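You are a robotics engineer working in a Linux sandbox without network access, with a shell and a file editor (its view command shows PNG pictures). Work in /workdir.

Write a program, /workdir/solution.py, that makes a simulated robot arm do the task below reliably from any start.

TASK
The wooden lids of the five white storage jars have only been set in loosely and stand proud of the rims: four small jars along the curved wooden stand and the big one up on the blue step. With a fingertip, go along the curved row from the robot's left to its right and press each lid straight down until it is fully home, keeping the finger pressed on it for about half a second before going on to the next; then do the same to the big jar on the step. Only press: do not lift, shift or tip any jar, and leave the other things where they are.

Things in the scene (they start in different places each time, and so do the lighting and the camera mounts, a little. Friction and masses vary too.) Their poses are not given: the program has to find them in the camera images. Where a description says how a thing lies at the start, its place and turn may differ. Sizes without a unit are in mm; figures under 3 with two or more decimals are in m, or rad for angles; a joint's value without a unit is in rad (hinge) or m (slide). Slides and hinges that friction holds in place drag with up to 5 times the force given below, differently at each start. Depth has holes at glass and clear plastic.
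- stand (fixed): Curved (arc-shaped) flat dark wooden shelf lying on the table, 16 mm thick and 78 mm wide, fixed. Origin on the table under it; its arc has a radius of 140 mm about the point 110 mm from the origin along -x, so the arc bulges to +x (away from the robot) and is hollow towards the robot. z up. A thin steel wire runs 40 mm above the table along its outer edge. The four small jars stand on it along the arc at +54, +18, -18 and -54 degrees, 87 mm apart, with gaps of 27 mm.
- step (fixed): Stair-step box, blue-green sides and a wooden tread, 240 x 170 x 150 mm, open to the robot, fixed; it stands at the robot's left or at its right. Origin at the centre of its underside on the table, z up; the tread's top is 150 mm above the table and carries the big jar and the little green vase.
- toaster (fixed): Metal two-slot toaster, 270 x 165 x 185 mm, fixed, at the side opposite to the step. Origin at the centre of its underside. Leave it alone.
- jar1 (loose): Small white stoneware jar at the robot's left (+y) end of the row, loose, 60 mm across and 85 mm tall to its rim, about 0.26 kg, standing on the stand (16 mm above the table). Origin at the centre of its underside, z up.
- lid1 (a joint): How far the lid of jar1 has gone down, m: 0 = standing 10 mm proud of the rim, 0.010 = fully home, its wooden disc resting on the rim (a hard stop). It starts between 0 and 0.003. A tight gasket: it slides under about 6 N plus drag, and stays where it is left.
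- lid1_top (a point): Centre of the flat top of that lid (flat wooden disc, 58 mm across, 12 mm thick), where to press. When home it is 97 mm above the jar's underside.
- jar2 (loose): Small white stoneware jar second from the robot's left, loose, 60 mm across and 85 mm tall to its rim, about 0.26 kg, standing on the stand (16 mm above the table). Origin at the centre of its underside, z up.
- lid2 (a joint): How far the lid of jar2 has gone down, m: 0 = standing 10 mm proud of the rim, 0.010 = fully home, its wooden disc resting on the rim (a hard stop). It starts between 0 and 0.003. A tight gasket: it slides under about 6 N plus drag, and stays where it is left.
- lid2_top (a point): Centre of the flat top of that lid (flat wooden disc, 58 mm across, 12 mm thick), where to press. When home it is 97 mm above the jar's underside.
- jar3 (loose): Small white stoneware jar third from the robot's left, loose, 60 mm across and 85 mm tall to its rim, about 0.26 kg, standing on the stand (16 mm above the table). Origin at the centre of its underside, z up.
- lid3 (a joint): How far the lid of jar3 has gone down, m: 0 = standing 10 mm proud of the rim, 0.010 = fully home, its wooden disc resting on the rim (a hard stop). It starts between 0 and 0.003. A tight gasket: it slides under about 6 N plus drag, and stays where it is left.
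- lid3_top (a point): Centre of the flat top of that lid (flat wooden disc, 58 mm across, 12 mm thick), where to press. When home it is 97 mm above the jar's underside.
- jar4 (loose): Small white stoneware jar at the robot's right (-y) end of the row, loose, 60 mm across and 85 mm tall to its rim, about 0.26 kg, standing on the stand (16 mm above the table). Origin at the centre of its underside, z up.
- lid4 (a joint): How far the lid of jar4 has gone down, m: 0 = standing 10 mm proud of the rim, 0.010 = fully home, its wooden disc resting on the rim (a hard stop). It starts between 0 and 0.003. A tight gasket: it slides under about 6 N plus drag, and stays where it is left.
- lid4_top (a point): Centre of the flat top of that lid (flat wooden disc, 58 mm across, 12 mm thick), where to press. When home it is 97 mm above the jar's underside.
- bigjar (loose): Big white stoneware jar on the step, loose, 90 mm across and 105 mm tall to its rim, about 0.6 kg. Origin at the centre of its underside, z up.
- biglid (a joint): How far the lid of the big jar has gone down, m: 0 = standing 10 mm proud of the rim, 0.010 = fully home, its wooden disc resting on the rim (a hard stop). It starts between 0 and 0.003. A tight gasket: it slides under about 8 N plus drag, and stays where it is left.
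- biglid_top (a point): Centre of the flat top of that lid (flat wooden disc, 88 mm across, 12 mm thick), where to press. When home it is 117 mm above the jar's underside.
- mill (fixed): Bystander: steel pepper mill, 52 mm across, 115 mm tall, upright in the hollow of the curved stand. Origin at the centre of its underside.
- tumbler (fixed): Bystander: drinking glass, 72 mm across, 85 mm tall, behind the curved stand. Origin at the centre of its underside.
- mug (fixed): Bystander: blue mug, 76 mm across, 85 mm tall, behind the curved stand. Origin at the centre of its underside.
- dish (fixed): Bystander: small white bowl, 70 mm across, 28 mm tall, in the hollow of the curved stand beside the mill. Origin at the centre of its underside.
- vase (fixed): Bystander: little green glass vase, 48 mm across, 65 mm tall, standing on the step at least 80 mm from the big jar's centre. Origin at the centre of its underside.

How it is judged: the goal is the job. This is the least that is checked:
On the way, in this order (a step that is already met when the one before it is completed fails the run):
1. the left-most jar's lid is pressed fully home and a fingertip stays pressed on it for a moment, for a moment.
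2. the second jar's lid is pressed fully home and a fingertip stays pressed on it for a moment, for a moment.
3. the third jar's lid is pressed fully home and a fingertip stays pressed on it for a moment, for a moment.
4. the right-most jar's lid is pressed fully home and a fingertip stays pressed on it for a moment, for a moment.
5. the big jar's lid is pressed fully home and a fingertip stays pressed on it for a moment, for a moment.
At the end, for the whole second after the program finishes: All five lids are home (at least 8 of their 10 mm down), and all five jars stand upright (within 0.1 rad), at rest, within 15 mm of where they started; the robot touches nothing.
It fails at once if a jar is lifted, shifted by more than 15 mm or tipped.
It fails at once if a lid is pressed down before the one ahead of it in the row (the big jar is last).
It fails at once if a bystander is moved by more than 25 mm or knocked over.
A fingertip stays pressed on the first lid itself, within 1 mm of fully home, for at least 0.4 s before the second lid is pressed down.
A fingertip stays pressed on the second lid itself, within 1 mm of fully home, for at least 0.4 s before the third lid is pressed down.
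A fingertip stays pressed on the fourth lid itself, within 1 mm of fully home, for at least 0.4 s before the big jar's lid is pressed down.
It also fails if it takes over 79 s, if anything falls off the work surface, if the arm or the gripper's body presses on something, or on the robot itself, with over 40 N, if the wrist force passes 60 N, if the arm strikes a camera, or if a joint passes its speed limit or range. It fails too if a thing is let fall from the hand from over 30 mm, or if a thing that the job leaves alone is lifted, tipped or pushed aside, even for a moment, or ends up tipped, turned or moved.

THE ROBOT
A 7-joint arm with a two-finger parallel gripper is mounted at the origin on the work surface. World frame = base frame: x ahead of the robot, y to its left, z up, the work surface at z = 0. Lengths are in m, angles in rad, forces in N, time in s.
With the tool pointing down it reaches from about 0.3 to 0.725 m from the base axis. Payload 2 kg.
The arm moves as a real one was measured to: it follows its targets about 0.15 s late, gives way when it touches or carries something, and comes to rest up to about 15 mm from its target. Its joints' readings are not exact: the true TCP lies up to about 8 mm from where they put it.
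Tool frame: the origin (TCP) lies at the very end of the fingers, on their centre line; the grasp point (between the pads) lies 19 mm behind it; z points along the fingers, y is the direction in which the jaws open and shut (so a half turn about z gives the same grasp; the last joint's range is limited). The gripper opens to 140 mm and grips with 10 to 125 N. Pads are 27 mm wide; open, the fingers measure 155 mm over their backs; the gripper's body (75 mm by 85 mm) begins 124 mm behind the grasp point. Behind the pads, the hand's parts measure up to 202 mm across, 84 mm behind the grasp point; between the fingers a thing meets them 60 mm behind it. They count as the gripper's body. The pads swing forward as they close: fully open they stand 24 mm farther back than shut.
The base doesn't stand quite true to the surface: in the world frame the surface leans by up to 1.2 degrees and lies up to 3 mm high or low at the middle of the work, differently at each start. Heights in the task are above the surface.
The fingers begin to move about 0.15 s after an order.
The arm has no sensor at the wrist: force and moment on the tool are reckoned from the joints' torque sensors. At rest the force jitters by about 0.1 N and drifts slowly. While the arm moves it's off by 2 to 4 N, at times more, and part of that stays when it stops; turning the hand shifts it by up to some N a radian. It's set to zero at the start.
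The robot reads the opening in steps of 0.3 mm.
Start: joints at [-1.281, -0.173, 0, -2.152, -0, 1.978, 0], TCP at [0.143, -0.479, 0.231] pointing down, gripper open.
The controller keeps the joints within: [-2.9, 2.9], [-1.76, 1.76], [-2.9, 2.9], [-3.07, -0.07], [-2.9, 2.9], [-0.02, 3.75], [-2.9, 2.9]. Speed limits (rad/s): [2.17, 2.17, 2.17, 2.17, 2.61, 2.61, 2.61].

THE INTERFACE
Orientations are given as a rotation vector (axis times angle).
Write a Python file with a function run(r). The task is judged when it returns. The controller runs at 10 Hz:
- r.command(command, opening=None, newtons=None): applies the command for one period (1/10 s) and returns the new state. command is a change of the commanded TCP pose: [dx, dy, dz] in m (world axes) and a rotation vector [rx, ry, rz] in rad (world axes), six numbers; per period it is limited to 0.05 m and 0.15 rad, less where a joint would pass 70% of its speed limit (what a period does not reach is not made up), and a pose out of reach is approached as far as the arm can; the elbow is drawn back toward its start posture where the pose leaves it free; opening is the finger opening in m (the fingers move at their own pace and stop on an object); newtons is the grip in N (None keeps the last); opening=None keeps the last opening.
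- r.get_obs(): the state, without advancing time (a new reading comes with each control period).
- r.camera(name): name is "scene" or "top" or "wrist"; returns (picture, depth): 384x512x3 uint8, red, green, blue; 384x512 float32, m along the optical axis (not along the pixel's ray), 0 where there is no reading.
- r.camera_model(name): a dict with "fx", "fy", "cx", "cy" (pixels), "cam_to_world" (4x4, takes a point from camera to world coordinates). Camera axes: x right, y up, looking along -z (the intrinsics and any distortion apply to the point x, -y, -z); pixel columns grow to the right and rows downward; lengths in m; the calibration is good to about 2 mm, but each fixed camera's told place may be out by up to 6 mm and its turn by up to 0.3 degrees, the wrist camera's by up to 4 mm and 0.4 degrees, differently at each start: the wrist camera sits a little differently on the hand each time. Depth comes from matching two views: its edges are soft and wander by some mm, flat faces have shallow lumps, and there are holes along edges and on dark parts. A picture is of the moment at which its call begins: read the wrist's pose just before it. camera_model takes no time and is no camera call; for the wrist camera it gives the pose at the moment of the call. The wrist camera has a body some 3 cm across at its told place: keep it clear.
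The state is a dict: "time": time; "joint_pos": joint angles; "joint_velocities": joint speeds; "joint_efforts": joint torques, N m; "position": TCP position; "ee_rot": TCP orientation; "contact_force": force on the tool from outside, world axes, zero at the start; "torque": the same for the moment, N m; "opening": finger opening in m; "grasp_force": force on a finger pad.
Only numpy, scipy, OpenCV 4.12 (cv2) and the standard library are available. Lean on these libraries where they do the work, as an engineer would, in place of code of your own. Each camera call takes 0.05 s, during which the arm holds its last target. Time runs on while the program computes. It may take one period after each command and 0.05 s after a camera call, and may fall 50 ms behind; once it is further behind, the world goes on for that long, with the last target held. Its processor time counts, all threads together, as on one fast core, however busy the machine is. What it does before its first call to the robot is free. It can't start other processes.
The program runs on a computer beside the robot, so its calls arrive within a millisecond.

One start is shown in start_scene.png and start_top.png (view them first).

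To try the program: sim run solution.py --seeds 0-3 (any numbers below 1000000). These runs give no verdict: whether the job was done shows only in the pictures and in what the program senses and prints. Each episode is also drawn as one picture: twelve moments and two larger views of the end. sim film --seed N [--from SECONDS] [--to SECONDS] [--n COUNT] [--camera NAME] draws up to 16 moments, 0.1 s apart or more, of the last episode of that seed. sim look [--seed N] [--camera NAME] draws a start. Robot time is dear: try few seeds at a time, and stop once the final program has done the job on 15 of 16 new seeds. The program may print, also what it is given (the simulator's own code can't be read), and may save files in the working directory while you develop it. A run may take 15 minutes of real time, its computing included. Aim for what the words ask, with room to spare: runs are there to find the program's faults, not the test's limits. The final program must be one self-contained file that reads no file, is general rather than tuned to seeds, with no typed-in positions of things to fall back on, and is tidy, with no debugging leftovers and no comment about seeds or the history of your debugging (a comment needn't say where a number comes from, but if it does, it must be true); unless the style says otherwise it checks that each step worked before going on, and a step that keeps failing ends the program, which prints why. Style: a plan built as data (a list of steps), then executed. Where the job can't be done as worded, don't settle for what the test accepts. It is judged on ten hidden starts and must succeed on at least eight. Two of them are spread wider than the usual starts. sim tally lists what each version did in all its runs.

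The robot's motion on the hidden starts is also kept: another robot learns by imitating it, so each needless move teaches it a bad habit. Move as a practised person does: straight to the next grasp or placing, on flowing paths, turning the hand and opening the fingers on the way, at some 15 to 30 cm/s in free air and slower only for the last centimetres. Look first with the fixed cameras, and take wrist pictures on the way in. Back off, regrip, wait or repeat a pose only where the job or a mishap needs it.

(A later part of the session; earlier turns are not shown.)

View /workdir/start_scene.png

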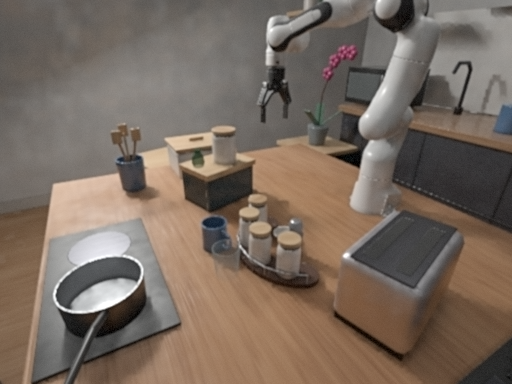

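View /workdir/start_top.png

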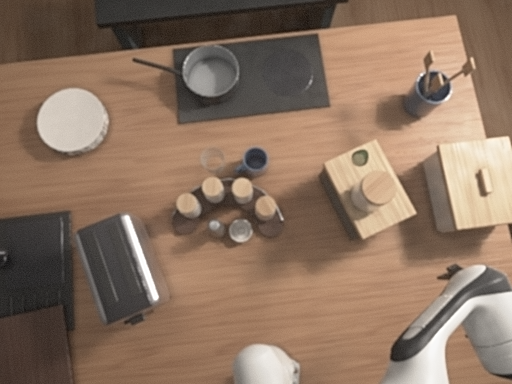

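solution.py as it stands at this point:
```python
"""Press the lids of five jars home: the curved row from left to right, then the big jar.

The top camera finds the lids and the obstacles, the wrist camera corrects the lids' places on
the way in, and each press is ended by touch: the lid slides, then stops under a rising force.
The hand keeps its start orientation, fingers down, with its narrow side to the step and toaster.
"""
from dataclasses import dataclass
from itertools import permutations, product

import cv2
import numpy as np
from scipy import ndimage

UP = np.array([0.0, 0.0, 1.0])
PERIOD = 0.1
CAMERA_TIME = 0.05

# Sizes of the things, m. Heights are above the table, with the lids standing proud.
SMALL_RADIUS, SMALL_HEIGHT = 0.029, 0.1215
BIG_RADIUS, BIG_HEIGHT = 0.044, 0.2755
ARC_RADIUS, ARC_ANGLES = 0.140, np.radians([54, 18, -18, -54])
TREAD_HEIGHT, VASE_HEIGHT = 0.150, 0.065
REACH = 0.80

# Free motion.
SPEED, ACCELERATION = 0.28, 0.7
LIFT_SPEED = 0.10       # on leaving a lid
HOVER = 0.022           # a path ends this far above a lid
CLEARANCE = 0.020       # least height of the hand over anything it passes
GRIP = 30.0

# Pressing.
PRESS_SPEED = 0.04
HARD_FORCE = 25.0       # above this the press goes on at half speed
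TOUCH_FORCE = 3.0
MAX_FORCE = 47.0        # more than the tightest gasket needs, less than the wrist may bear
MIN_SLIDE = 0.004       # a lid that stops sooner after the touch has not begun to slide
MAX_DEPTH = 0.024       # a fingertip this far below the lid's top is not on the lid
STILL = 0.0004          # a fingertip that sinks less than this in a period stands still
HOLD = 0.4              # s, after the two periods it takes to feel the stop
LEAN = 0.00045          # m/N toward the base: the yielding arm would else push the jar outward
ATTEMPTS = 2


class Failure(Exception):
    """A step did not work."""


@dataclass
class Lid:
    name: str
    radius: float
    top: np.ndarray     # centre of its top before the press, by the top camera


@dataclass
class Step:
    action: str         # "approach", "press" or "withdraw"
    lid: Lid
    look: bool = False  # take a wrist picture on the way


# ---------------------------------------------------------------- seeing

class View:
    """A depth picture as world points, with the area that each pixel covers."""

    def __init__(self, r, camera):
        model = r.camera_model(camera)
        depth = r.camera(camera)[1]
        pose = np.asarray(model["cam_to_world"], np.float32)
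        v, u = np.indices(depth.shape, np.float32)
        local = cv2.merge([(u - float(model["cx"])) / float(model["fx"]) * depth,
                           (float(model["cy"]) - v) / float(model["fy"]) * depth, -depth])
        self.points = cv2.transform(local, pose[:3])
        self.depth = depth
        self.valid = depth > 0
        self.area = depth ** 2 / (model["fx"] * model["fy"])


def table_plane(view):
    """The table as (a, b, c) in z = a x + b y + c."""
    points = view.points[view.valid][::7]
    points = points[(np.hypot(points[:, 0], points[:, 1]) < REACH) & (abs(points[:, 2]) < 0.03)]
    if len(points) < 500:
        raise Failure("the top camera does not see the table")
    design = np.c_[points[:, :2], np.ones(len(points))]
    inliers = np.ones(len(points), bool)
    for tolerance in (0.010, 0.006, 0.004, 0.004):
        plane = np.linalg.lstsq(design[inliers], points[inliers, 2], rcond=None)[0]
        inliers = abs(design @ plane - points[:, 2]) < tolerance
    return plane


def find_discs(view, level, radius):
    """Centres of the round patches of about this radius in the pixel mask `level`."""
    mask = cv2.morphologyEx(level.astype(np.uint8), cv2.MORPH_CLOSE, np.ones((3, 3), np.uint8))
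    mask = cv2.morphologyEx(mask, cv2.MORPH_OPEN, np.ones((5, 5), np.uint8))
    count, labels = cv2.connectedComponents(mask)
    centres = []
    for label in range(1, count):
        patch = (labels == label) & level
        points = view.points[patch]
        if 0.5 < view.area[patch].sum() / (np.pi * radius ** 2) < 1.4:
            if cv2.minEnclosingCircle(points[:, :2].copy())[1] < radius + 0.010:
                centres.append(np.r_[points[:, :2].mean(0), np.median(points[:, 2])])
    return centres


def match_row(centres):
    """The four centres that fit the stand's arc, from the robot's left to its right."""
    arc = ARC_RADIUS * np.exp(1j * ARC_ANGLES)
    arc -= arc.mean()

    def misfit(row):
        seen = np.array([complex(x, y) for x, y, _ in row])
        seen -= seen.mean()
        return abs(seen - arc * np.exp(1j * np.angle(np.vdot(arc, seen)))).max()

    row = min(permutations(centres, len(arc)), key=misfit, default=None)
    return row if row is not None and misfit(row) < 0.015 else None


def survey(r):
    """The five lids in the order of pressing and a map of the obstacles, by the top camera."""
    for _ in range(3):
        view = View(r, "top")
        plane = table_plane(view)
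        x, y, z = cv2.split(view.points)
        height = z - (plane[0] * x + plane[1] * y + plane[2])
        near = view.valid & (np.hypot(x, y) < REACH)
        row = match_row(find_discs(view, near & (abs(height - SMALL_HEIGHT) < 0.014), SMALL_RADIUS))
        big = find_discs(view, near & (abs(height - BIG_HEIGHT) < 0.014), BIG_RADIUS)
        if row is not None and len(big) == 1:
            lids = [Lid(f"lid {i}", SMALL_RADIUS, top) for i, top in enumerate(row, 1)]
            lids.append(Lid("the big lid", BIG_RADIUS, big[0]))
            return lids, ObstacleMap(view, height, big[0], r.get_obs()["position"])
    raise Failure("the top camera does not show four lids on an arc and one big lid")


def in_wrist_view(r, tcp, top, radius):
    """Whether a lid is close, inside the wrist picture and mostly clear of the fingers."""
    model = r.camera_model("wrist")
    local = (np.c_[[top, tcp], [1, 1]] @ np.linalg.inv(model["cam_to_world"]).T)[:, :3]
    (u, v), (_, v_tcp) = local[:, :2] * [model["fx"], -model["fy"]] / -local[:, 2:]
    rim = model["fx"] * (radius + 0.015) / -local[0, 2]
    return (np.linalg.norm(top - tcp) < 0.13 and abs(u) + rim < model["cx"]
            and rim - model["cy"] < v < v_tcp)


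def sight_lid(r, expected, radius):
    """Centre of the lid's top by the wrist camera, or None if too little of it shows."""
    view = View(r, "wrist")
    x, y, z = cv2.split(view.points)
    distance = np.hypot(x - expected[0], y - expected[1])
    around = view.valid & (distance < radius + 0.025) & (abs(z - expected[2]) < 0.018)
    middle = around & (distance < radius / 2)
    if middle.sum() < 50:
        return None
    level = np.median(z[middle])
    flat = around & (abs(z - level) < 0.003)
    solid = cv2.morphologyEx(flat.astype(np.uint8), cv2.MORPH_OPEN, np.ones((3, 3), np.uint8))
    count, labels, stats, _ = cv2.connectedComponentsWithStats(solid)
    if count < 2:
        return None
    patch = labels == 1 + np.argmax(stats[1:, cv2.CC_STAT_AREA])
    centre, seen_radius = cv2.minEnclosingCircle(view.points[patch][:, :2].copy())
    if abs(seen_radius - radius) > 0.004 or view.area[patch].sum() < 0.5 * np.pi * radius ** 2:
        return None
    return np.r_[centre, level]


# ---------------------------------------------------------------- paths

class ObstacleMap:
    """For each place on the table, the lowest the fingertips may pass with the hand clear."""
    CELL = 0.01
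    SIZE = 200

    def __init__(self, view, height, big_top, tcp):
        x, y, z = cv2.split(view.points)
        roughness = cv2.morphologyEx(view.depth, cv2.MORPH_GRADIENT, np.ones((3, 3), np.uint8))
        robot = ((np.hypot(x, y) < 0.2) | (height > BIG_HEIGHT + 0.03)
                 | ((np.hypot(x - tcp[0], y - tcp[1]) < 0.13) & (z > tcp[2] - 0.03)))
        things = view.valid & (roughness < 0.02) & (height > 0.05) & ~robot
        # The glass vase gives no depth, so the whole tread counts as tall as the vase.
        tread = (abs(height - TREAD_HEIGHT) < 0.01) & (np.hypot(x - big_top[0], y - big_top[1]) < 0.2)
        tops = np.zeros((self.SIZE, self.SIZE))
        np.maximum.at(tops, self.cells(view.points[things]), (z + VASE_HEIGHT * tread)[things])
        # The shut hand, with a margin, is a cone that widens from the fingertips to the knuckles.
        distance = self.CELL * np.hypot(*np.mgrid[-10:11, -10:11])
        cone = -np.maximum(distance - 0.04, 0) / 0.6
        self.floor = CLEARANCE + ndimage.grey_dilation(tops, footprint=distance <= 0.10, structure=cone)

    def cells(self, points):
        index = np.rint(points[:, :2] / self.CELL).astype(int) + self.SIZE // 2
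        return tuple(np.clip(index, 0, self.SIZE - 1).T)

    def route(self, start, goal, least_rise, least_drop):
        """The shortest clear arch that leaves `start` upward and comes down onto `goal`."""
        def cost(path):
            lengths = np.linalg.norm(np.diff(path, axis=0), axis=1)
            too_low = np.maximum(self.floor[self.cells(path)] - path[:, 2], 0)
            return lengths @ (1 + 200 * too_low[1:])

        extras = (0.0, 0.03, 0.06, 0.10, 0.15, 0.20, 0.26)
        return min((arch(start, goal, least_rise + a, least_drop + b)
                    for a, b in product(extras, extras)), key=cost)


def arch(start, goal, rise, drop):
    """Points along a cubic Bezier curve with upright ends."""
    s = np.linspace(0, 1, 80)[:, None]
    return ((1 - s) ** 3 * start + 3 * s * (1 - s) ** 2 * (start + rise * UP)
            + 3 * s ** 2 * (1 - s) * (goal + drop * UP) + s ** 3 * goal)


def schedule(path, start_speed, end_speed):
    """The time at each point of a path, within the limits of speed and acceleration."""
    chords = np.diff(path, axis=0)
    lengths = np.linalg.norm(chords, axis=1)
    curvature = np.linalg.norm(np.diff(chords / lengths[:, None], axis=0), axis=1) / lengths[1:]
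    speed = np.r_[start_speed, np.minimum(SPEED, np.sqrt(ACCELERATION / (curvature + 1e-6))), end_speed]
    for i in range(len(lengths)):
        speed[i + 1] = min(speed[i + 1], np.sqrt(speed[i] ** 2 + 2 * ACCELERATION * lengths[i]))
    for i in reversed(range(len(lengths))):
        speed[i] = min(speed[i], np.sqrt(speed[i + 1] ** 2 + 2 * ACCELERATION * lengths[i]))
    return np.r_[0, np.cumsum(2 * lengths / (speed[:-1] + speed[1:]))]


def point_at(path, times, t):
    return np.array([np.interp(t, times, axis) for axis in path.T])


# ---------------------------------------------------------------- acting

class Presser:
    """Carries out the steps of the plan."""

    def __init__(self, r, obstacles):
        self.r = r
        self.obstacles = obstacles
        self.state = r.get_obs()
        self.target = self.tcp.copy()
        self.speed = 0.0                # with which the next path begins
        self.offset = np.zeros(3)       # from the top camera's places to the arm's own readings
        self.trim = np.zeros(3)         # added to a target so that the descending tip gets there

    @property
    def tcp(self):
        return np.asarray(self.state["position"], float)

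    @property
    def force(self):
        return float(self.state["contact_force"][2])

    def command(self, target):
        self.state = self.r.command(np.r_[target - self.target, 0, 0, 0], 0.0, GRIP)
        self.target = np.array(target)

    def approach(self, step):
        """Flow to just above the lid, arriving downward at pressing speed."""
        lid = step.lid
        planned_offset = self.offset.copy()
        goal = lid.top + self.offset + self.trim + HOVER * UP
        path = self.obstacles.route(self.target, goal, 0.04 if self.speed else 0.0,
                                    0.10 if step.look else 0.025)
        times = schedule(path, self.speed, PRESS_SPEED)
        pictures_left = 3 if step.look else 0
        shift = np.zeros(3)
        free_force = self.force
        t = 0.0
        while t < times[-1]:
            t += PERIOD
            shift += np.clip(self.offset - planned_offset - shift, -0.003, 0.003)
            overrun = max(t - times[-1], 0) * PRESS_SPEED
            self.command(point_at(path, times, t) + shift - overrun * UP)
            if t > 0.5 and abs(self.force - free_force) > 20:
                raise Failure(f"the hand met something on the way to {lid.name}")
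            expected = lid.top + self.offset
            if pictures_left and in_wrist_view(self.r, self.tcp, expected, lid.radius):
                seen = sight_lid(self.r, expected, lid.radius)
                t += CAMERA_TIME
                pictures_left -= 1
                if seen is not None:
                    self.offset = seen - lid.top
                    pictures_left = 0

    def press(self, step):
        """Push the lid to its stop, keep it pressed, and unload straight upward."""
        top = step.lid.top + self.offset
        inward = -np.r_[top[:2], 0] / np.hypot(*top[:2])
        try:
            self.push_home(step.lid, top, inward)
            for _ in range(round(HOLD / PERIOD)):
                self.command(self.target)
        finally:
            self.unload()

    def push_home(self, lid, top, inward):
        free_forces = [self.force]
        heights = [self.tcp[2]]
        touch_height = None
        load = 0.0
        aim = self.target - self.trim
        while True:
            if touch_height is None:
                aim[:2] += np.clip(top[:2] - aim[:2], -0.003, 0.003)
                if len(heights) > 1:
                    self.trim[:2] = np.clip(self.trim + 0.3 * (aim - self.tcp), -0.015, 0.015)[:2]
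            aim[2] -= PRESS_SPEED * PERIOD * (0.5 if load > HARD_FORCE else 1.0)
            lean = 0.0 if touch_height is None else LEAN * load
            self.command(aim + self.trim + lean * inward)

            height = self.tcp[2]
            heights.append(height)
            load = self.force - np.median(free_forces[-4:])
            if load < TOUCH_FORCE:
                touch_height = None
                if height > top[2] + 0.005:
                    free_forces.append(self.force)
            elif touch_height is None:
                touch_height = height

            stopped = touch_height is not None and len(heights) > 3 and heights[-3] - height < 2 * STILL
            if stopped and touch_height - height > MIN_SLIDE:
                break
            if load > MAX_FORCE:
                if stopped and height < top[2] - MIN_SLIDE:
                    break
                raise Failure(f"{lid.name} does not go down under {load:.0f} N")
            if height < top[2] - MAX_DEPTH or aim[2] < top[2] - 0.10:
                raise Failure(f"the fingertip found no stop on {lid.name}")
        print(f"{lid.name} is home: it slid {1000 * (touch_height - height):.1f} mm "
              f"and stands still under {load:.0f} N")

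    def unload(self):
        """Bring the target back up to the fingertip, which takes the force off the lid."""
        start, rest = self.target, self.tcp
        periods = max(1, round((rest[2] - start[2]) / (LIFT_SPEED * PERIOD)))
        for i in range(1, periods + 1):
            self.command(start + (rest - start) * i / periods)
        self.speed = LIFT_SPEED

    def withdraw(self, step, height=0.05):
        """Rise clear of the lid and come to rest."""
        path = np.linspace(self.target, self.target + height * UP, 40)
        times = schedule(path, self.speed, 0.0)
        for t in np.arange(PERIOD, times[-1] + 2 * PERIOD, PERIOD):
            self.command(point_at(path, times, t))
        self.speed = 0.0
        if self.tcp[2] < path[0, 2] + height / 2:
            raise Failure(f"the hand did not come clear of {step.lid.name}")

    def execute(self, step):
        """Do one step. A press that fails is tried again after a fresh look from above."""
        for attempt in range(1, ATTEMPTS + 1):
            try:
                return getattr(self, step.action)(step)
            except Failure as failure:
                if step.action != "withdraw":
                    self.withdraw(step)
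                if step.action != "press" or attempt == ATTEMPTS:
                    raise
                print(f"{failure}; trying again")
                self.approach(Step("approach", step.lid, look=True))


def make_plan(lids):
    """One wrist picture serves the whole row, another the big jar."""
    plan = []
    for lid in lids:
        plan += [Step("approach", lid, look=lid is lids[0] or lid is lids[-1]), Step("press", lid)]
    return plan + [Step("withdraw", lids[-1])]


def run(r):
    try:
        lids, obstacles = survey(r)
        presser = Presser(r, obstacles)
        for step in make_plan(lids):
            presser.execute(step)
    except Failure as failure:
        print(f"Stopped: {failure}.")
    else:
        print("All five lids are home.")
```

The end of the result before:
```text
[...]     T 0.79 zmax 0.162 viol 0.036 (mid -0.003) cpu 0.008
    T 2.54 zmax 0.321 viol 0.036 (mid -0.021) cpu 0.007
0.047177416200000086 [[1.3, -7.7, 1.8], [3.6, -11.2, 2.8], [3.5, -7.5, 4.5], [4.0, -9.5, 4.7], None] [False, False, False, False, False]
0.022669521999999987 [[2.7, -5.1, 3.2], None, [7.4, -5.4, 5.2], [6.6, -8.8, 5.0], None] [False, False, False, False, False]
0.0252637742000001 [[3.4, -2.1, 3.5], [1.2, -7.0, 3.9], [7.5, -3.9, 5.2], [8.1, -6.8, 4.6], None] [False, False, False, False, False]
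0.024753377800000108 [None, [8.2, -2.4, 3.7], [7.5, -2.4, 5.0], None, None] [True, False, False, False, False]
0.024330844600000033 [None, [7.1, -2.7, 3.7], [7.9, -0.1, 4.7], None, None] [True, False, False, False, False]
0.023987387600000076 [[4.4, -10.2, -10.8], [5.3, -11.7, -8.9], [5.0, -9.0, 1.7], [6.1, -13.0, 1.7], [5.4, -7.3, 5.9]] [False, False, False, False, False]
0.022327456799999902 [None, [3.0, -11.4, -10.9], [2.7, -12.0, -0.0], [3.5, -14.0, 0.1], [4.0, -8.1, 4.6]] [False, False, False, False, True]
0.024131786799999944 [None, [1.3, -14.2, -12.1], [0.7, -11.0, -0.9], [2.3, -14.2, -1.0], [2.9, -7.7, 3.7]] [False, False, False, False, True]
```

```bash
cd /workdir; python3 - <<'E'
s=open('solution.py').read()
s=s.replace("np.mgrid[-10:11, -10:11]","np.mgrid[-12:13, -12:13]").replace("distance - 0.04, 0) / 0.6","distance - 0.05, 0) / 0.6").replace("distance <= 0.10","distance <= 0.12")
open('solution.py','w').write(s)
E
cat > tail.py <<'E'


_run=run
class Spy:
    def __init__(s,r):s.r=r;s.log=[];s.pics=[];s.tag='';s.c=r.get_obs()['position'].copy()
    def __getattr__(s,n):return getattr(s.r,n)
    def command(s,c,*a):
        o=s.r.command(c,*a);s.c=s.c+c[:3];s.log.append((s.tag,s.c,o));return o
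    def camera(s,n):
        m=s.r.camera_model(n);x=s.r.camera(n);s.pics.append((n,len(s.log),m)+tuple(x));return x
def run(r):
    import pickle,time
    s=Spy(r);ex=Presser.execute;steps=[]
    def e(self,st):
        s.tag=st.action+' '+st.lid.name;n=len(s.log);ex(self,st);steps.append((st.action,n,len(s.log),st.lid.top+self.offset,self.offset.copy(),self.trim.copy()))
    Presser.execute=e
    _run(s)
    s.camera('top');s.camera('wrist')
    pickle.dump((s.log,s.pics,steps),open('data/r%d.pkl'%time.time_ns(),'wb'))
    print('wrist pics at',[p[1] for p in s.pics if p[0]=='wrist'][:-1])
    for a,n,m,top,off,trim in steps:
        if a!='press':continue
        L=s.log[n:m];F=np.array([l[2]['contact_force'] for l in L]);P=np.array([l[2]['position'] for l in L]);F=F-F[:2].mean(0)
        k=np.argmax(F[:,2]>3);j=np.argmax(F[:,2]);on=F[:,2]>3
        home=on&(P[:,2]<P[:,2].min()+.0007)
        print(' off',(off*1e3).round(0),'touch',((P[k]-top)*1e3).round(1),'home',((P[j]-top)*1e3).round(1),'drift %.1f'%(1e3*np.hypot(*(P[on,:2]-P[k,:2]).T).max()),'F',F[j].round(1),'held',home.sum(),'free',k,'n',m-n)
E
cat > show.py <<'E'
import pickle,glob,sys,numpy as np
log,pics,steps=pickle.load(open(sorted(glob.glob('data/r*.pkl'))[int(sys.argv[1])],'rb'))
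pp=None
for t,p,o in log:
    if len(sys.argv)<3 or any(k in t for k in sys.argv[2:]):print('%5.2f %-20s'%(o['time'],t[:20]),(o['position']*1e3).round(1),((o['position']-p)*1e3).round(1),o['contact_force'].round(1),'' if pp is None else int(1e4*np.linalg.norm(o['position']-pp)))
    pp=o['position']
E
cat solution.py tail.py > dev.py; sim run dev.py --seeds 1; python3 show.py -1
```

```text
seed 1: ran (19.85 s)
  peaks (forces smoothed over 0.04 s; joint_speed as a share of its limit): {'wrist_N': 31.15, 'joint_speed': 0.47}
  printed:
    lid 1 is home: it slid 7.7 mm and stands still under 30 N
    lid 2 is home: it slid 9.9 mm and stands still under 28 N
    lid 3 is home: it slid 9.9 mm and stands still under 24 N
    lid 4 is home: it slid 8.0 mm and stands still under 26 N
    the big lid is home: it slid 8.3 mm and stands still under 23 N
    All five lids are home.
    wrist pics at [28, 155]
     off [  9. -14.  10.] touch [-0.7 -1.1 -0.3] home [-2.  -1.2 -8.2] drift 1.5 F [-6.6  1.6 30.1] held 10 free 6 n 21
     off [  9. -14.  10.] touch [-1.4 -0.3  2.3] home [-2.3 -0.3 -7.6] drift 0.9 F [-1.  -1.1 31.2] held 10 free 5 n 21
     off [  9. -14.  10.] touch [-1.1  0.3  0.9] home [-1.8  0.5 -9.1] drift 0.8 F [-3.3 -1.2 26.2] held 10 free 6 n 21
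     off [  9. -14.  10.] touch [-1.1  2.   0.6] home [-1.5  2.1 -7.5] drift 0.8 F [-4.5  1.9 31. ] held 10 free 6 n 21
     off [  2. -19.  13.] touch [-1.7  0.7 -0.4] home [-2.5  1.7 -8.7] drift 1.2 F [ 0.1 -3.3 25.4] held 9 free 5 n 21
seed 1 drawn, picture: /workdir/pics/film_12_1.png
1 run
 0.15 approach lid 1       [ 142.6 -478.3  230.5] [-1.7 -3.1 -0. ] [-0.  -0.   0.1] 
 0.25 approach lid 1       [ 143.  -478.   230.4] [ -6.5 -12.   -0.2] [-0.9 -0.4 -0.1] 5
 0.35 approach lid 1       [ 146.  -475.2  228.7] [-12.1 -24.4  -1.7] [-0.3 -0.3 -0. ] 44
 0.45 approach lid 1       [ 153.5 -466.5  226.6] [-16.5 -37.   -3.8] [-1.  -0.3  0.1] 117
 0.55 approach lid 1       [ 165.8 -450.1  225.7] [-17.9 -45.1  -4.3] [-0.5 -1.9 -0.7] 204
 0.65 approach lid 1       [ 181.  -426.7  226.6] [-16.4 -46.1  -3. ] [ 0.9  0.4 -0.3] 279
 0.75 approach lid 1       [ 196.1 -400.3  228. ] [-15.  -44.1  -1.1] [-0.4  0.6 -1.1] 304
 0.85 approach lid 1       [ 209.7 -374.   228.7] [-15.1 -42.2   0.2] [0.7 0.1 0.8] 295
 0.95 approach lid 1       [ 222.5 -348.7  228.3] [-16.  -41.3   0.6] [-0.6  2.   0.1] 284
 1.05 approach lid 1       [ 235.6 -323.9  227.2] [-16.5 -40.9   0.3] [ 0.3 -0.8  0.2] 280
 1.15 approach lid 1       [ 249.3 -299.4  226. ] [-16.6 -40.8   0.1] [ 0.6  0.6 -0.7] 281
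 1.25 approach lid 1       [ 263.1 -274.8  224.9] [-16.5 -40.6   0.1] [0.5 0.5 0.3] 282
 1.35 approach lid 1       [ 276.8 -250.1  223.8] [-16.5 -40.3   0.2] [ 0.2 -0.4  0.4] 282
 1.45 approach lid 1       [ 290.4 -225.5  222.7] [-16.5 -40.1   0.5] [ 0.3  0.3 -0.3] 281
 1.55 approach lid 1       [ 304.  -200.9  221.5] [-16.6 -39.9   0.8] [1.1 1.  0.1] 280
 1.65 approach lid 1       [ 317.4 -176.3  220.1] [-16.8 -39.7   1.1] [0.2 0.3 0.2] 281
 1.75 approach lid 1       [ 330.3 -151.3  218.5] [-17.6 -39.    1.4] [ 0.4 -0.3  0.4] 281
 1.85 approach lid 1       [ 341.2 -125.7  215.9] [-20.4 -37.8   0.9] [ 0.1  0.2 -0.5] 279
 1.95 approach lid 1       [ 350.6 -100.5  214. ] [-24.7 -36.9   1.2] [1.  0.5 0.1] 270
 2.05 approach lid 1       [360.2 -76.1 213.5] [-28.7 -36.8   3.4] [ 0.5  0.5 -0.4] 262
 2.15 approach lid 1       [372.1 -52.8 212.9] [-30.4 -37.8   5.6] [-0.5  0.8 -0.5] 261
 2.25 approach lid 1       [385.1 -29.8 210.8] [-31.  -39.1   6.7] [1.  1.8 0.4] 264
 2.35 approach lid 1       [398.7  -6.4 207.6] [-31.  -39.9   7.2] [ 0.9  1.  -0.5] 272
 2.45 approach lid 1       [412.7  18.7 203.9] [-30.6 -38.9   7.6] [ 0.4  0.9 -0.3] 289
 2.55 approach lid 1       [426.5  45.3 200. ] [-30.2 -36.4   8.5] [0.4 0.8 0.2] 302
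 2.65 approach lid 1       [439.6  70.1 195.8] [-30.6 -35.5  10.1] [0.3 0.4 0.5] 283
 2.75 approach lid 1       [452.2  93.2 191.1] [-31.2 -36.   12.3] [ 0.6  0.6 -0.7] 267
 2.85 approach lid 1       [464.8 115.8 185.4] [-31.7 -36.6  15.5] [0.1 0.4 0.7] 264
 3.00 approach lid 1       [481.6 146.9 174.3] [-32.6 -28.8  18.3] [-0.3  1.5 -0.2] 370
 3.10 approach lid 1       [493.1 160.3 166.3] [-28.5 -20.2  18.8] [-0.6  1.2  0.5] 193
 3.20 approach lid 1       [504.4 172.6 156.2] [-21.   -6.3  13.3] [0.9 2.  0.8] 195
 3.30 approach lid 1       [511.6 177.6 146. ] [-13.8   1.7   6.1] [ 0.3  1.7 -0.1] 135
 3.40 press lid 1          [515.6 175.1 138.7] [-9.7  1.6  2.9] [0.2 1.  0.3] 86
 3.50 press lid 1          [516.9 171.3 134.9] [-11.3  -1.8   3.1] [ 1.   1.1 -0.6] 55
 3.60 press lid 1          [517.9 170.  133.5] [-12.9  -3.7   5.6] [ 1.3  1.8 -0.1] 21
 3.70 press lid 1          [519.2 170.6 131.7] [-13.8  -4.1   7.9] [ 0.7  1.7 -0.6] 22
 3.80 press lid 1          [520.7 171.5 128.3] [-14.2  -4.1   8.4] [ 0.4  2.6 -1. ] 38
 3.90 press lid 1          [522.2 172.3 123.6] [-14.1  -4.    7.8] [-0.1  1.8  0.2] 49
 4.00 press lid 1          [524.7 172.4 121.4] [-12.6  -4.2   9.5] [-1.3  1.1  5.4] 33
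 4.10 press lid 1          [526.2 172.5 121.5] [-8.5 -3.3 13.6] [-3.3  1.3 10. ] 15
 4.20 press lid 1          [525.9 172.6 120.9] [-6.8 -2.4 17. ] [-3.9  0.8 11.7] 6
 4.30 press lid 1          [524.5 172.1 119.2] [-7.4 -2.7 19.4] [-3.3  2.4 12.2] 22
 4.40 press lid 1          [523.6 172.5 116.4] [-8.1 -2.3 20.6] [-3.3  2.2 12.1] 29
 4.50 press lid 1          [523.8 172.5 113.8] [-8.  -2.3 21.9] [-3.4  0.  17.6] 26
 4.60 press lid 1          [524.1 172.4 113.7] [-5.3 -1.6 25.9] [-6.8  0.9 26.5] 3
 4.70 press lid 1          [524.1 172.4 113.7] [-1.5 -0.3 27.8] [-7.8  1.  29.2] 0
 4.80 press lid 1          [523.4 172.3 113.5] [-2.3 -0.5 27.7] [-6.   2.9 29.6] 7
 4.90 press lid 1          [523.3 172.3 113.6] [-2.3 -0.4 27.7] [-6.   2.7 29.9] 0
 5.00 press lid 1          [523.3 172.4 113.6] [-2.3 -0.4 27.7] [-6.   2.3 29.7] 0
 5.10 press lid 1          [523.3 172.4 113.6] [-2.4 -0.4 27.7] [-5.8  2.6 29.8] 0
 5.20 press lid 1          [523.3 172.4 113.7] [-1.6 -0.2 18.6] [-5.2  2.7 27.4] 1
 5.30 press lid 1          [523.3 172.5 113.9] [-0.8 -0.   9.5] [-3.5  2.8 19. ] 1
 5.40 press lid 1          [523.4 172.5 114.1] [0.1 0.1 0.5] [-1.9  2.7 10.9] 2
 5.50 approach lid 2       [523.6 172.2 114.5] [ -1.8   2.1 -11.3] [-0.8  2.5  3.3] 4
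 5.60 approach lid 2       [525.5 169.4 116.4] [ -7.4   7.4 -21.6] [-2.   2.2 -1.2] 39
 5.70 approach lid 2       [533.4 162.6 124.8] [-13.3  15.5 -24. ] [-1.5  1.8 -0.9] 133
 5.80 approach lid 2       [545.4 149.7 138.9] [-18.5  21.2 -15.8] [-0.5  1.1 -0.3] 225
 5.90 approach lid 2       [559.3 131.  152.5] [-17.8  16.7  -1.9] [-0.8  2.3  1. ] 270
 6.00 approach lid 2       [571.5 111.7 159.7] [-13.4   5.9   9.9] [-1.3 -0.5  2.2] 239
 6.10 approach lid 2       [580.4  99.4 156.8] [-6.8 -3.9 13.5] [ 0.8 -0.   1.1] 154
 6.20 approach lid 2       [583.3  95.6 147.2] [-3.8 -7.7  7.9] [-0.7  0.5  0.2] 107
 6.30 press lid 2          [582.9  96.5 138.2] [-4.3 -6.8  2.9] [-0.7  1.5 -0.9] 90
 6.40 press lid 2          [581.8  97.9 133.6] [-3.1 -6.5  2.4] [-0.8  1.   0.1] 49
 6.50 press lid 2          [581.1  99.2 132.1] [-1.8 -5.9  4.8] [0.2 0.6 0.3] 21
 6.60 press lid 2          [579.4 100.  130.4] [-1.8 -5.4  7.1] [1.2 1.2 0.5] 25
 6.70 press lid 2          [575.9 100.1 126.9] [-4.1 -5.4  7.6] [0.4 1.2 1. ] 49
 6.80 press lid 2          [573.9  99.9 123. ] [-5.9 -5.5  7.7] [ 0.2  1.  10.1] 43
 6.90 press lid 2          [574.1  99.9 122.9] [-1.4 -4.8 11.6] [-1.7  1.3 11. ] 2
 7.00 press lid 2          [573.6  99.9 122.3] [-1.4 -4.8 15.1] [ 0.3  1.4 13.1] 7
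 7.10 press lid 2          [573.6  99.9 120.3] [-0.6 -4.6 17.1] [-0.1  0.8 13.2] 19
 7.20 press lid 2          [573.4  99.9 117.4] [-0.7 -4.6 18.1] [-0.   0.6 13.1] 29
 7.30 press lid 2          [573.3  99.9 114.3] [-0.8 -4.6 19. ] [-0.1  0.8 12.9] 30
 7.40 press lid 2          [573.4  99.9 113.4] [-0.9 -4.6 22.1] [-2.2  0.3 22.1] 9
 7.50 press lid 2          [573.3  99.9 113.2] [ 3.1 -3.9 26. ] [-3.   0.2 24.8] 1
 7.60 press lid 2          [573.1  99.9 113.1] [ 4.2 -3.7 29.9] [-2.5  0.3 28.5] 1
 7.70 press lid 2          [573.   99.9 113.1] [ 4.1 -3.7 29.8] [-2.1  0.2 30.5] 1
 7.80 press lid 2          [573.   99.9 113.1] [ 4.  -3.7 29.8] [-1.9  0.3 30.6] 0
 7.90 press lid 2          [573.   99.9 113.1] [ 4.  -3.7 29.8] [-1.9  0.2 30.6] 0
 8.00 press lid 2          [573.   99.9 113.1] [ 4.  -3.7 29.8] [-1.8  0.1 30.8] 0
 8.10 press lid 2          [573.   99.9 113.2] [ 2.7 -2.4 20. ] [-1.4  0.3 28. ] 1
 8.20 press lid 2          [573.1  99.8 113.4] [ 1.4 -1.3 10.2] [ 0.1  1.4 19.8] 2
 8.30 press lid 2          [573.3  99.8 113.7] [ 0.3 -0.1  0.6] [ 0.3  2.  11.6] 3
 8.40 approach lid 3       [573.8  99.4 114. ] [  0.7   2.4 -11.8] [-0.2  2.1  3.8] 6
 8.50 approach lid 3       [576.   96.4 116.1] [  2.6   9.6 -22.9] [-0.2  1.5 -0.2] 42
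 8.60 approach lid 3       [579.1  88.3 124.7] [  5.1  20.1 -25.6] [-0.   2.8 -0.9] 121
 8.70 approach lid 3       [581.2  73.1 138.7] [  6.5  26.7 -17.2] [0.3 2.1 0.1] 208
 8.80 approach lid 3       [581.5  50.8 151.1] [ 6.3 20.5 -3.9] [0.3 2.  1.8] 254
 8.90 approach lid 3       [580.8  28.6 156.1] [5.4 6.2 6.5] [-0.5 -0.6  2.2] 228
 9.00 approach lid 3       [578.5  15.2 153.6] [ 3.  -5.7  9.9] [ 0.7 -0.4  0.3] 138
 9.10 press lid 3          [573.1  12.4 147.8] [-2.4 -8.5  8.1] [ 1.  -0.2  0.1] 83
 9.20 press lid 3          [569.2  13.6 142.4] [-5.7 -8.3  6.6] [1.1 0.3 1.1] 68
 9.30 press lid 3          [567.4  14.5 138.4] [-8.  -8.   6.6] [0.5 1.6 0.5] 44
 9.40 press lid 3          [567.3  15.1 134.9] [-9.2 -7.7  7.2] [0.  1.3 0.5] 35
 9.50 press lid 3          [567.9  15.6 131.3] [-9.8 -7.4  7.5] [0.8 0.4 0.9] 37
 9.60 press lid 3          [568.8  15.8 127.3] [-9.7 -7.2  7.6] [0.6 1.4 1.1] 40
 9.70 press lid 3          [570.   15.9 123.3] [-9.3 -7.   7.6] [-0.2  1.6  9.1] 41
 9.80 press lid 3          [570.2  15.9 123. ] [-5.3 -6.9 11.2] [-1.3  1.4  8.2] 4
 9.90 press lid 3          [569.6  15.9 122.3] [-6.2 -6.9 14.5] [-1.3  1.  10. ] 8
10.00 press lid 3          [569.5  16.  120.2] [-5.5 -6.8 16.5] [-0.7  0.2  9.6] 20
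10.10 press lid 3          [569.5  16.  117.3] [-5.8 -6.8 17.6] [-0.  -0.4 10.3] 29
10.20 press lid 3          [569.4  16.1 113.7] [-5.5 -6.7 18. ] [-1.  -0.6 20. ] 35
10.30 press lid 3          [569.6  16.2 113.6] [-1.  -6.5 21.9] [-2.7 -0.8 19.5] 2
10.40 press lid 3          [569.3  16.1 113.4] [-1.5 -6.6 25.7] [-1.9 -1.3 24.2] 3
10.50 press lid 3          [569.3  16.1 113.4] [-1.5 -6.5 25.6] [-2.3 -1.1 26.8] 0
10.60 press lid 3          [569.3  16.1 113.4] [-1.5 -6.5 25.6] [-2.2 -1.1 26.7] 0
10.70 press lid 3          [569.3  16.1 113.4] [-1.5 -6.6 25.6] [-2.3 -1.2 26.6] 0
10.80 press lid 3          [569.3  16.1 113.4] [-1.5 -6.5 25.6] [-2.2 -1.3 26.7] 0
10.90 press lid 3          [569.3  16.2 113.4] [-1.  -4.3 17.2] [-1.8 -1.2 24.4] 0
11.00 press lid 3          [569.4  16.  113.6] [-0.4 -2.3  8.8] [-0.7 -0.  17. ] 2
11.10 press lid 3          [569.5  15.9 113.8] [ 0.2 -0.3  0.5] [0.3 1.4 9.8] 2
11.20 approach lid 4       [569.6  15.6 114.2] [  1.9   1.7 -11.9] [1.  1.9 2.2] 4
11.30 approach lid 4       [570.5  13.2 116.3] [  8.5   7.5 -23.1] [ 1.3  0.9 -2.1] 33
11.40 approach lid 4       [571.4   6.7 125. ] [ 19.6  15.5 -25.3] [ 1.7  2.  -1. ] 108
11.50 approach lid 4       [567.   -5.8 139.2] [ 27.2  20.1 -16.3] [2.3 1.8 0.5] 193
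11.60 approach lid 4       [556.8 -23.6 151.2] [25.6 14.6 -2.7] [1.  1.5 0.6] 238
11.70 approach lid 4       [543.7 -40.8 155.4] [16.6  3.3  7.2] [-0.1 -0.5  0.8] 220
11.80 approach lid 4       [530.1 -50.2 151.5] [ 3.6 -5.2  9. ] [-0.9 -1.2  0. ] 169
11.90 press lid 4          [521.6 -51.1 144.4] [-4.9 -6.1  5.9] [ 0.8  0.  -0.6] 111
12.00 press lid 4          [518.9 -50.1 139.3] [-6.6 -4.8  4.9] [ 1.1 -0.1 -0.2] 58
12.10 press lid 4          [518.2 -49.8 136.3] [-7.1 -3.9  5.8] [ 1.1 -0.5  0.7] 31
12.20 press lid 4          [517.5 -49.7 133.5] [-7.8 -3.1  7. ] [1.1 0.1 0.5] 28
12.30 press lid 4          [517.  -49.6 130.2] [-8.6 -2.2  7.8] [0.6 0.4 1.7] 33
12.40 press lid 4          [516.9 -49.7 126.3] [-9.  -1.5  7.9] [0.4 0.1 1. ] 38
12.50 press lid 4          [517.2 -50.2 122.1] [-9.1 -1.3  7.7] [-1.6  1.5  9.9] 42
12.60 press lid 4          [518.  -50.5 121.8] [-4.2 -2.  11.3] [-1.5  2.   9.3] 9
12.70 press lid 4          [517.6 -50.4 121.4] [-4.8 -1.8 15. ] [-2.3  2.4 14.3] 5
12.80 press lid 4          [517.2 -50.3 120.1] [-3.  -1.9 17.7] [-2.1  2.4 14.2] 13
12.90 press lid 4          [516.9 -50.2 117.5] [-3.3 -1.9 19.1] [-0.2  2.5 13.7] 26
13.00 press lid 4          [516.8 -50.2 114.5] [-3.6 -1.8 20. ] [ 0.1  1.3 13.9] 30
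13.10 press lid 4          [517.  -50.1 114.2] [-3.4 -1.8 23.8] [-2.5  1.8 21.4] 2
13.20 press lid 4          [516.9 -50.1 114.1] [-0.1 -2.1 27.6] [-3.4  1.8 26.9] 1
13.30 press lid 4          [516.8 -50.1 114. ] [-0.2 -2.1 27.6] [-3.5  1.9 30.5] 1
13.40 press lid 4          [516.8 -50.1 114. ] [-0.2 -2.1 27.6] [-3.3  1.7 30.3] 0
13.50 press lid 4          [516.8 -50.1 114. ] [-0.2 -2.1 27.6] [-3.3  1.9 30.4] 0
13.60 press lid 4          [516.8 -50.1 114. ] [-0.2 -2.1 27.6] [-3.2  1.9 30.4] 0
13.70 press lid 4          [516.8 -50.1 114.1] [-0.1 -1.4 18.5] [-2.9  1.9 27.7] 0
13.80 press lid 4          [516.8 -50.2 114.3] [ 0.  -0.8  9.4] [-1.3  2.4 19.4] 1
13.90 press lid 4          [516.9 -50.2 114.5] [ 0.2 -0.2  0.5] [-0.1  2.8 11.3] 2
14.00 approach the big lid [517.  -50.7 114.9] [ -0.3   2.4 -12.3] [0.7 2.5 3.5] 5
14.10 approach the big lid [518.4 -53.4 117.1] [ -0.7   9.7 -27.7] [-0.2  1.9 -1.4] 37
14.20 approach the big lid [522.8 -60.6 128. ] [  0.6  19.2 -37.5] [ 1.   2.8 -2.1] 138
14.30 approach the big lid [527.3 -74.3 148.9] [  1.6  25.1 -36.4] [-0.4  1.7 -1.9] 253
14.40 approach the big lid [530.5 -94.3 173.6] [  1.1  25.8 -30.1] [-0.5  1.5  0.3] 319
14.50 approach the big lid [ 532.3 -116.6  195.9] [ -1.   25.1 -25.3] [-0.4  1.5  0. ] 315
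14.60 approach the big lid [ 533.4 -138.2  214.8] [ -3.9  25.6 -22.9] [ 1.2  1.9 -0.5] 288
14.70 approach the big lid [ 534.5 -159.3  232.8] [ -6.9  27.3 -20.7] [0.2 1.2 0.1] 277
14.80 approach the big lid [ 536.9 -181.4  249.5] [ -8.7  28.5 -19. ] [0.2 1.4 0.3] 277
14.90 approach the big lid [ 540.1 -205.1  264.4] [ -9.8  28.6 -18.1] [-0.6  2.5 -0.1] 281
15.00 approach the big lid [ 543.5 -229.6  277.9] [-10.8  28.6 -17.6] [ 0.6 -0.1 -0.1] 281
15.10 approach the big lid [ 547.2 -253.9  290.5] [-11.7  29.3 -16.5] [-0.6 -0.4  1.3] 276
15.20 approach the big lid [ 551.  -278.4  302.4] [-12.6  30.8 -14.1] [ 0.7  1.6 -0.6] 274
15.30 approach the big lid [ 554.7 -303.3  312.9] [-13.4  30.7  -9.1] [-0.2  1.5  0.1] 272
15.40 approach the big lid [ 558.4 -327.8  320.2] [-13.   24.7  -1.1] [0.1 1.2 1. ] 259
15.50 approach the big lid [ 562.1 -349.1  321.6] [-11.4  14.9   6.3] [ 1.  -0.5  1.1] 215
15.60 approach the big lid [ 565.6 -364.3  316. ] [-8.9  5.5 11.2] [-0.4 -0.7  0.6] 166
15.75 approach the big lid [ 570.1 -375.4  300.7] [-1.6 -1.6  3.2] [-0.1  1.  -0.4] 194
15.85 press the big lid    [ 570.4 -376.9  294.3] [ 1.7 -1.   0.8] [-0.6  1.8 -1.5] 66
15.95 press the big lid    [ 568.7 -378.8  292.3] [ 4.4 -2.2  2.8] [-0.9  1.7 -0.2] 31
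16.05 press the big lid    [ 565.7 -381.3  290.3] [ 4.1 -4.6  4.8] [-0.9  0.8  1.2] 44
16.15 press the big lid    [ 561.6 -381.9  285.6] [ 1.9 -5.9  4.1] [ 0.1 -0.7  0. ] 62
16.25 press the big lid    [ 558.3 -380.2  280.4] [-0.7 -5.   2.9] [-0.4  0.3  0.5] 63
16.35 press the big lid    [ 557.8 -378.4  276.9] [-1.6 -3.5  3.3] [-1.8 -0.1  7.8] 39
16.45 press the big lid    [ 557.6 -377.9  276.8] [ 1.1 -5.   7.3] [-0.4 -1.2  5.1] 5
16.55 press the big lid    [ 557.5 -377.8  276.6] [ 0.  -4.3 11.1] [-0.6 -1.2  8.8] 2
16.65 press the big lid    [ 557.5 -377.8  276.4] [ 1.4 -5.1 14.9] [-1.1 -0.9 12.2] 2
16.75 press the big lid    [ 557.4 -377.8  275.7] [ 2.5 -6.  18.2] [-1.1 -1.3 13.5] 7
16.85 press the big lid    [ 557.3 -377.7  273. ] [ 3.  -6.3 19.4] [-0.6 -1.  13.8] 27
16.95 press the big lid    [ 557.2 -377.7  268.9] [ 3.  -6.3 19.4] [-1.  -1.2 14.9] 40
17.05 press the big lid    [ 557.2 -377.7  268.7] [ 3.4 -6.6 23.1] [-1.4 -1.1 20. ] 2
17.15 press the big lid    [ 557.1 -377.6  268.5] [ 5.2 -7.8 27. ] [-1.4 -0.9 22.7] 1
17.25 press the big lid    [ 557.  -377.5  268.5] [ 5.1 -7.7 26.9] [-1.1 -1.  24.6] 1
17.35 press the big lid    [ 557.  -377.5  268.5] [ 5.1 -7.7 26.9] [-0.7 -1.5 24.2] 0
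17.45 press the big lid    [ 557.  -377.4  268.5] [ 5.1 -7.6 27. ] [-0.7 -1.5 24.5] 0
17.55 press the big lid    [ 557.  -377.4  268.5] [ 5.1 -7.6 27. ] [-0.7 -1.6 24.6] 0
17.65 press the big lid    [ 557.  -377.4  268.5] [ 3.4 -5.1 18. ] [-0.4 -1.7 23. ] 0
17.75 press the big lid    [ 557.1 -377.6  268.8] [ 1.8 -2.7  9.4] [-0.1 -1.1 16. ] 3
17.85 press the big lid    [ 557.4 -377.8  269.3] [ 0.4 -0.3  0.8] [-0.7  0.2  8.2] 5
17.95 withdraw the big lid [ 557.4 -377.7  269.8] [  0.4  -0.3 -12.2] [-0.4  1.   0.2] 4
18.05 withdraw the big lid [ 557.2 -376.3  273.9] [  0.2   1.1 -26.3] [-0.1  0.9 -2.5] 43
18.15 withdraw the big lid [ 557.9 -375.6  288.1] [  0.9   1.9 -24.6] [ 1.2 -0.1 -0.6] 142
18.25 withdraw the big lid [ 557.6 -375.   307. ] [  0.6   2.4 -10.9] [1.2 0.5 1. ] 189
18.35 withdraw the big lid [ 556.6 -374.3  319.5] [-0.4  3.1  1. ] [-0.2  0.7  2.2] 125
18.45 withdraw the big lid [ 556.5 -374.3  321.8] [-0.6  3.1  3.3] [-0.7  0.6  1.2] 23
```

View /workdir/pics/film_12_1.png

```bash
cd /workdir; sim film --seed 1 --from 4.9 --to 17.3 --n 5 --camera wrist
```

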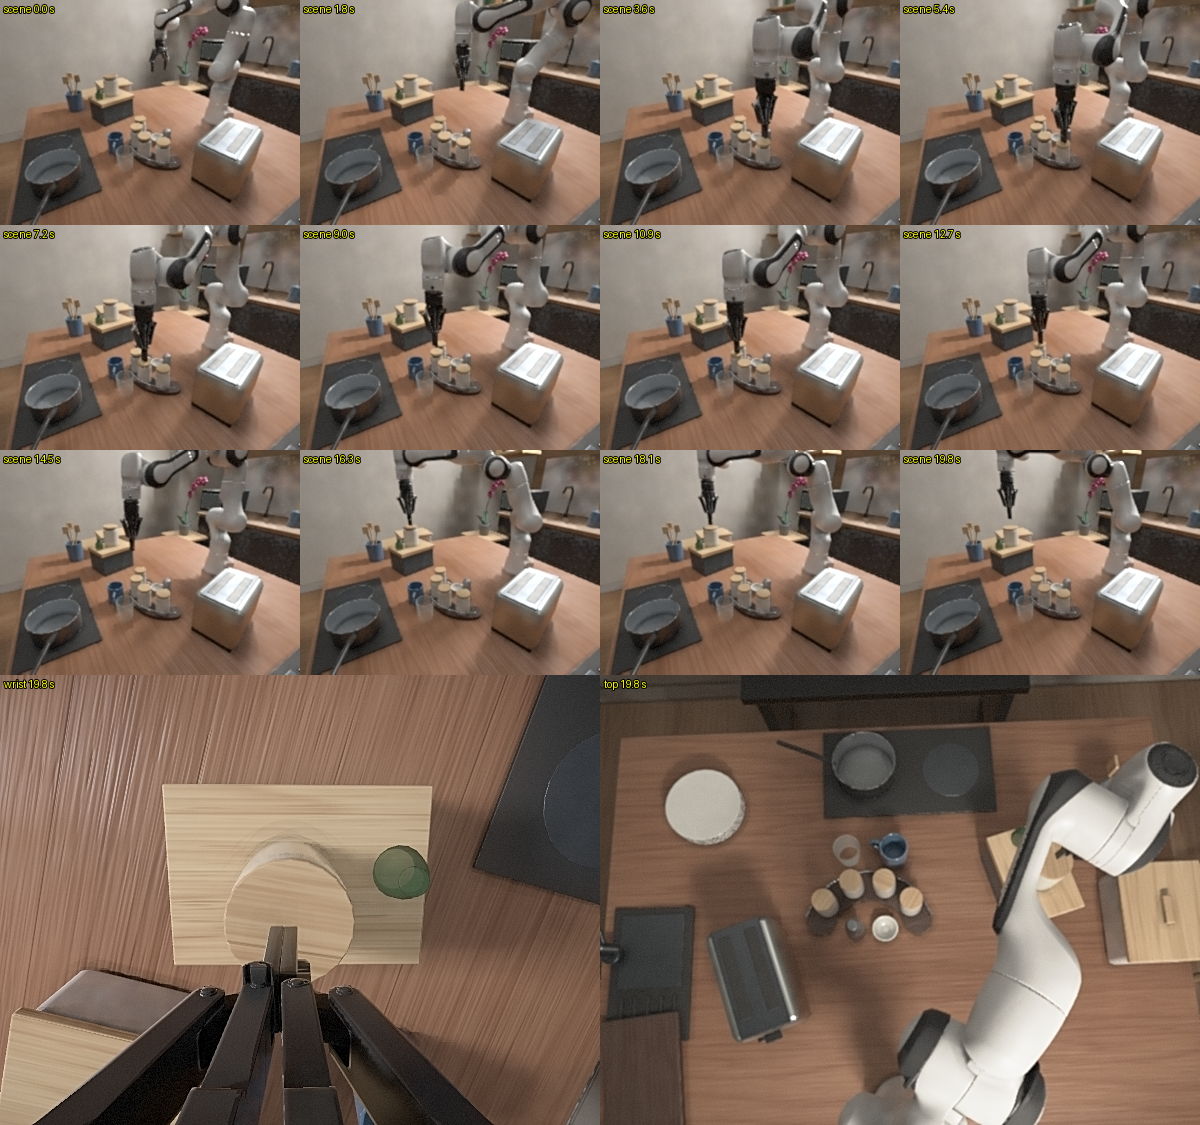

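```text
picture: /workdir/pics/part_0_1.png
```

View /workdir/pics/part_0_1.png

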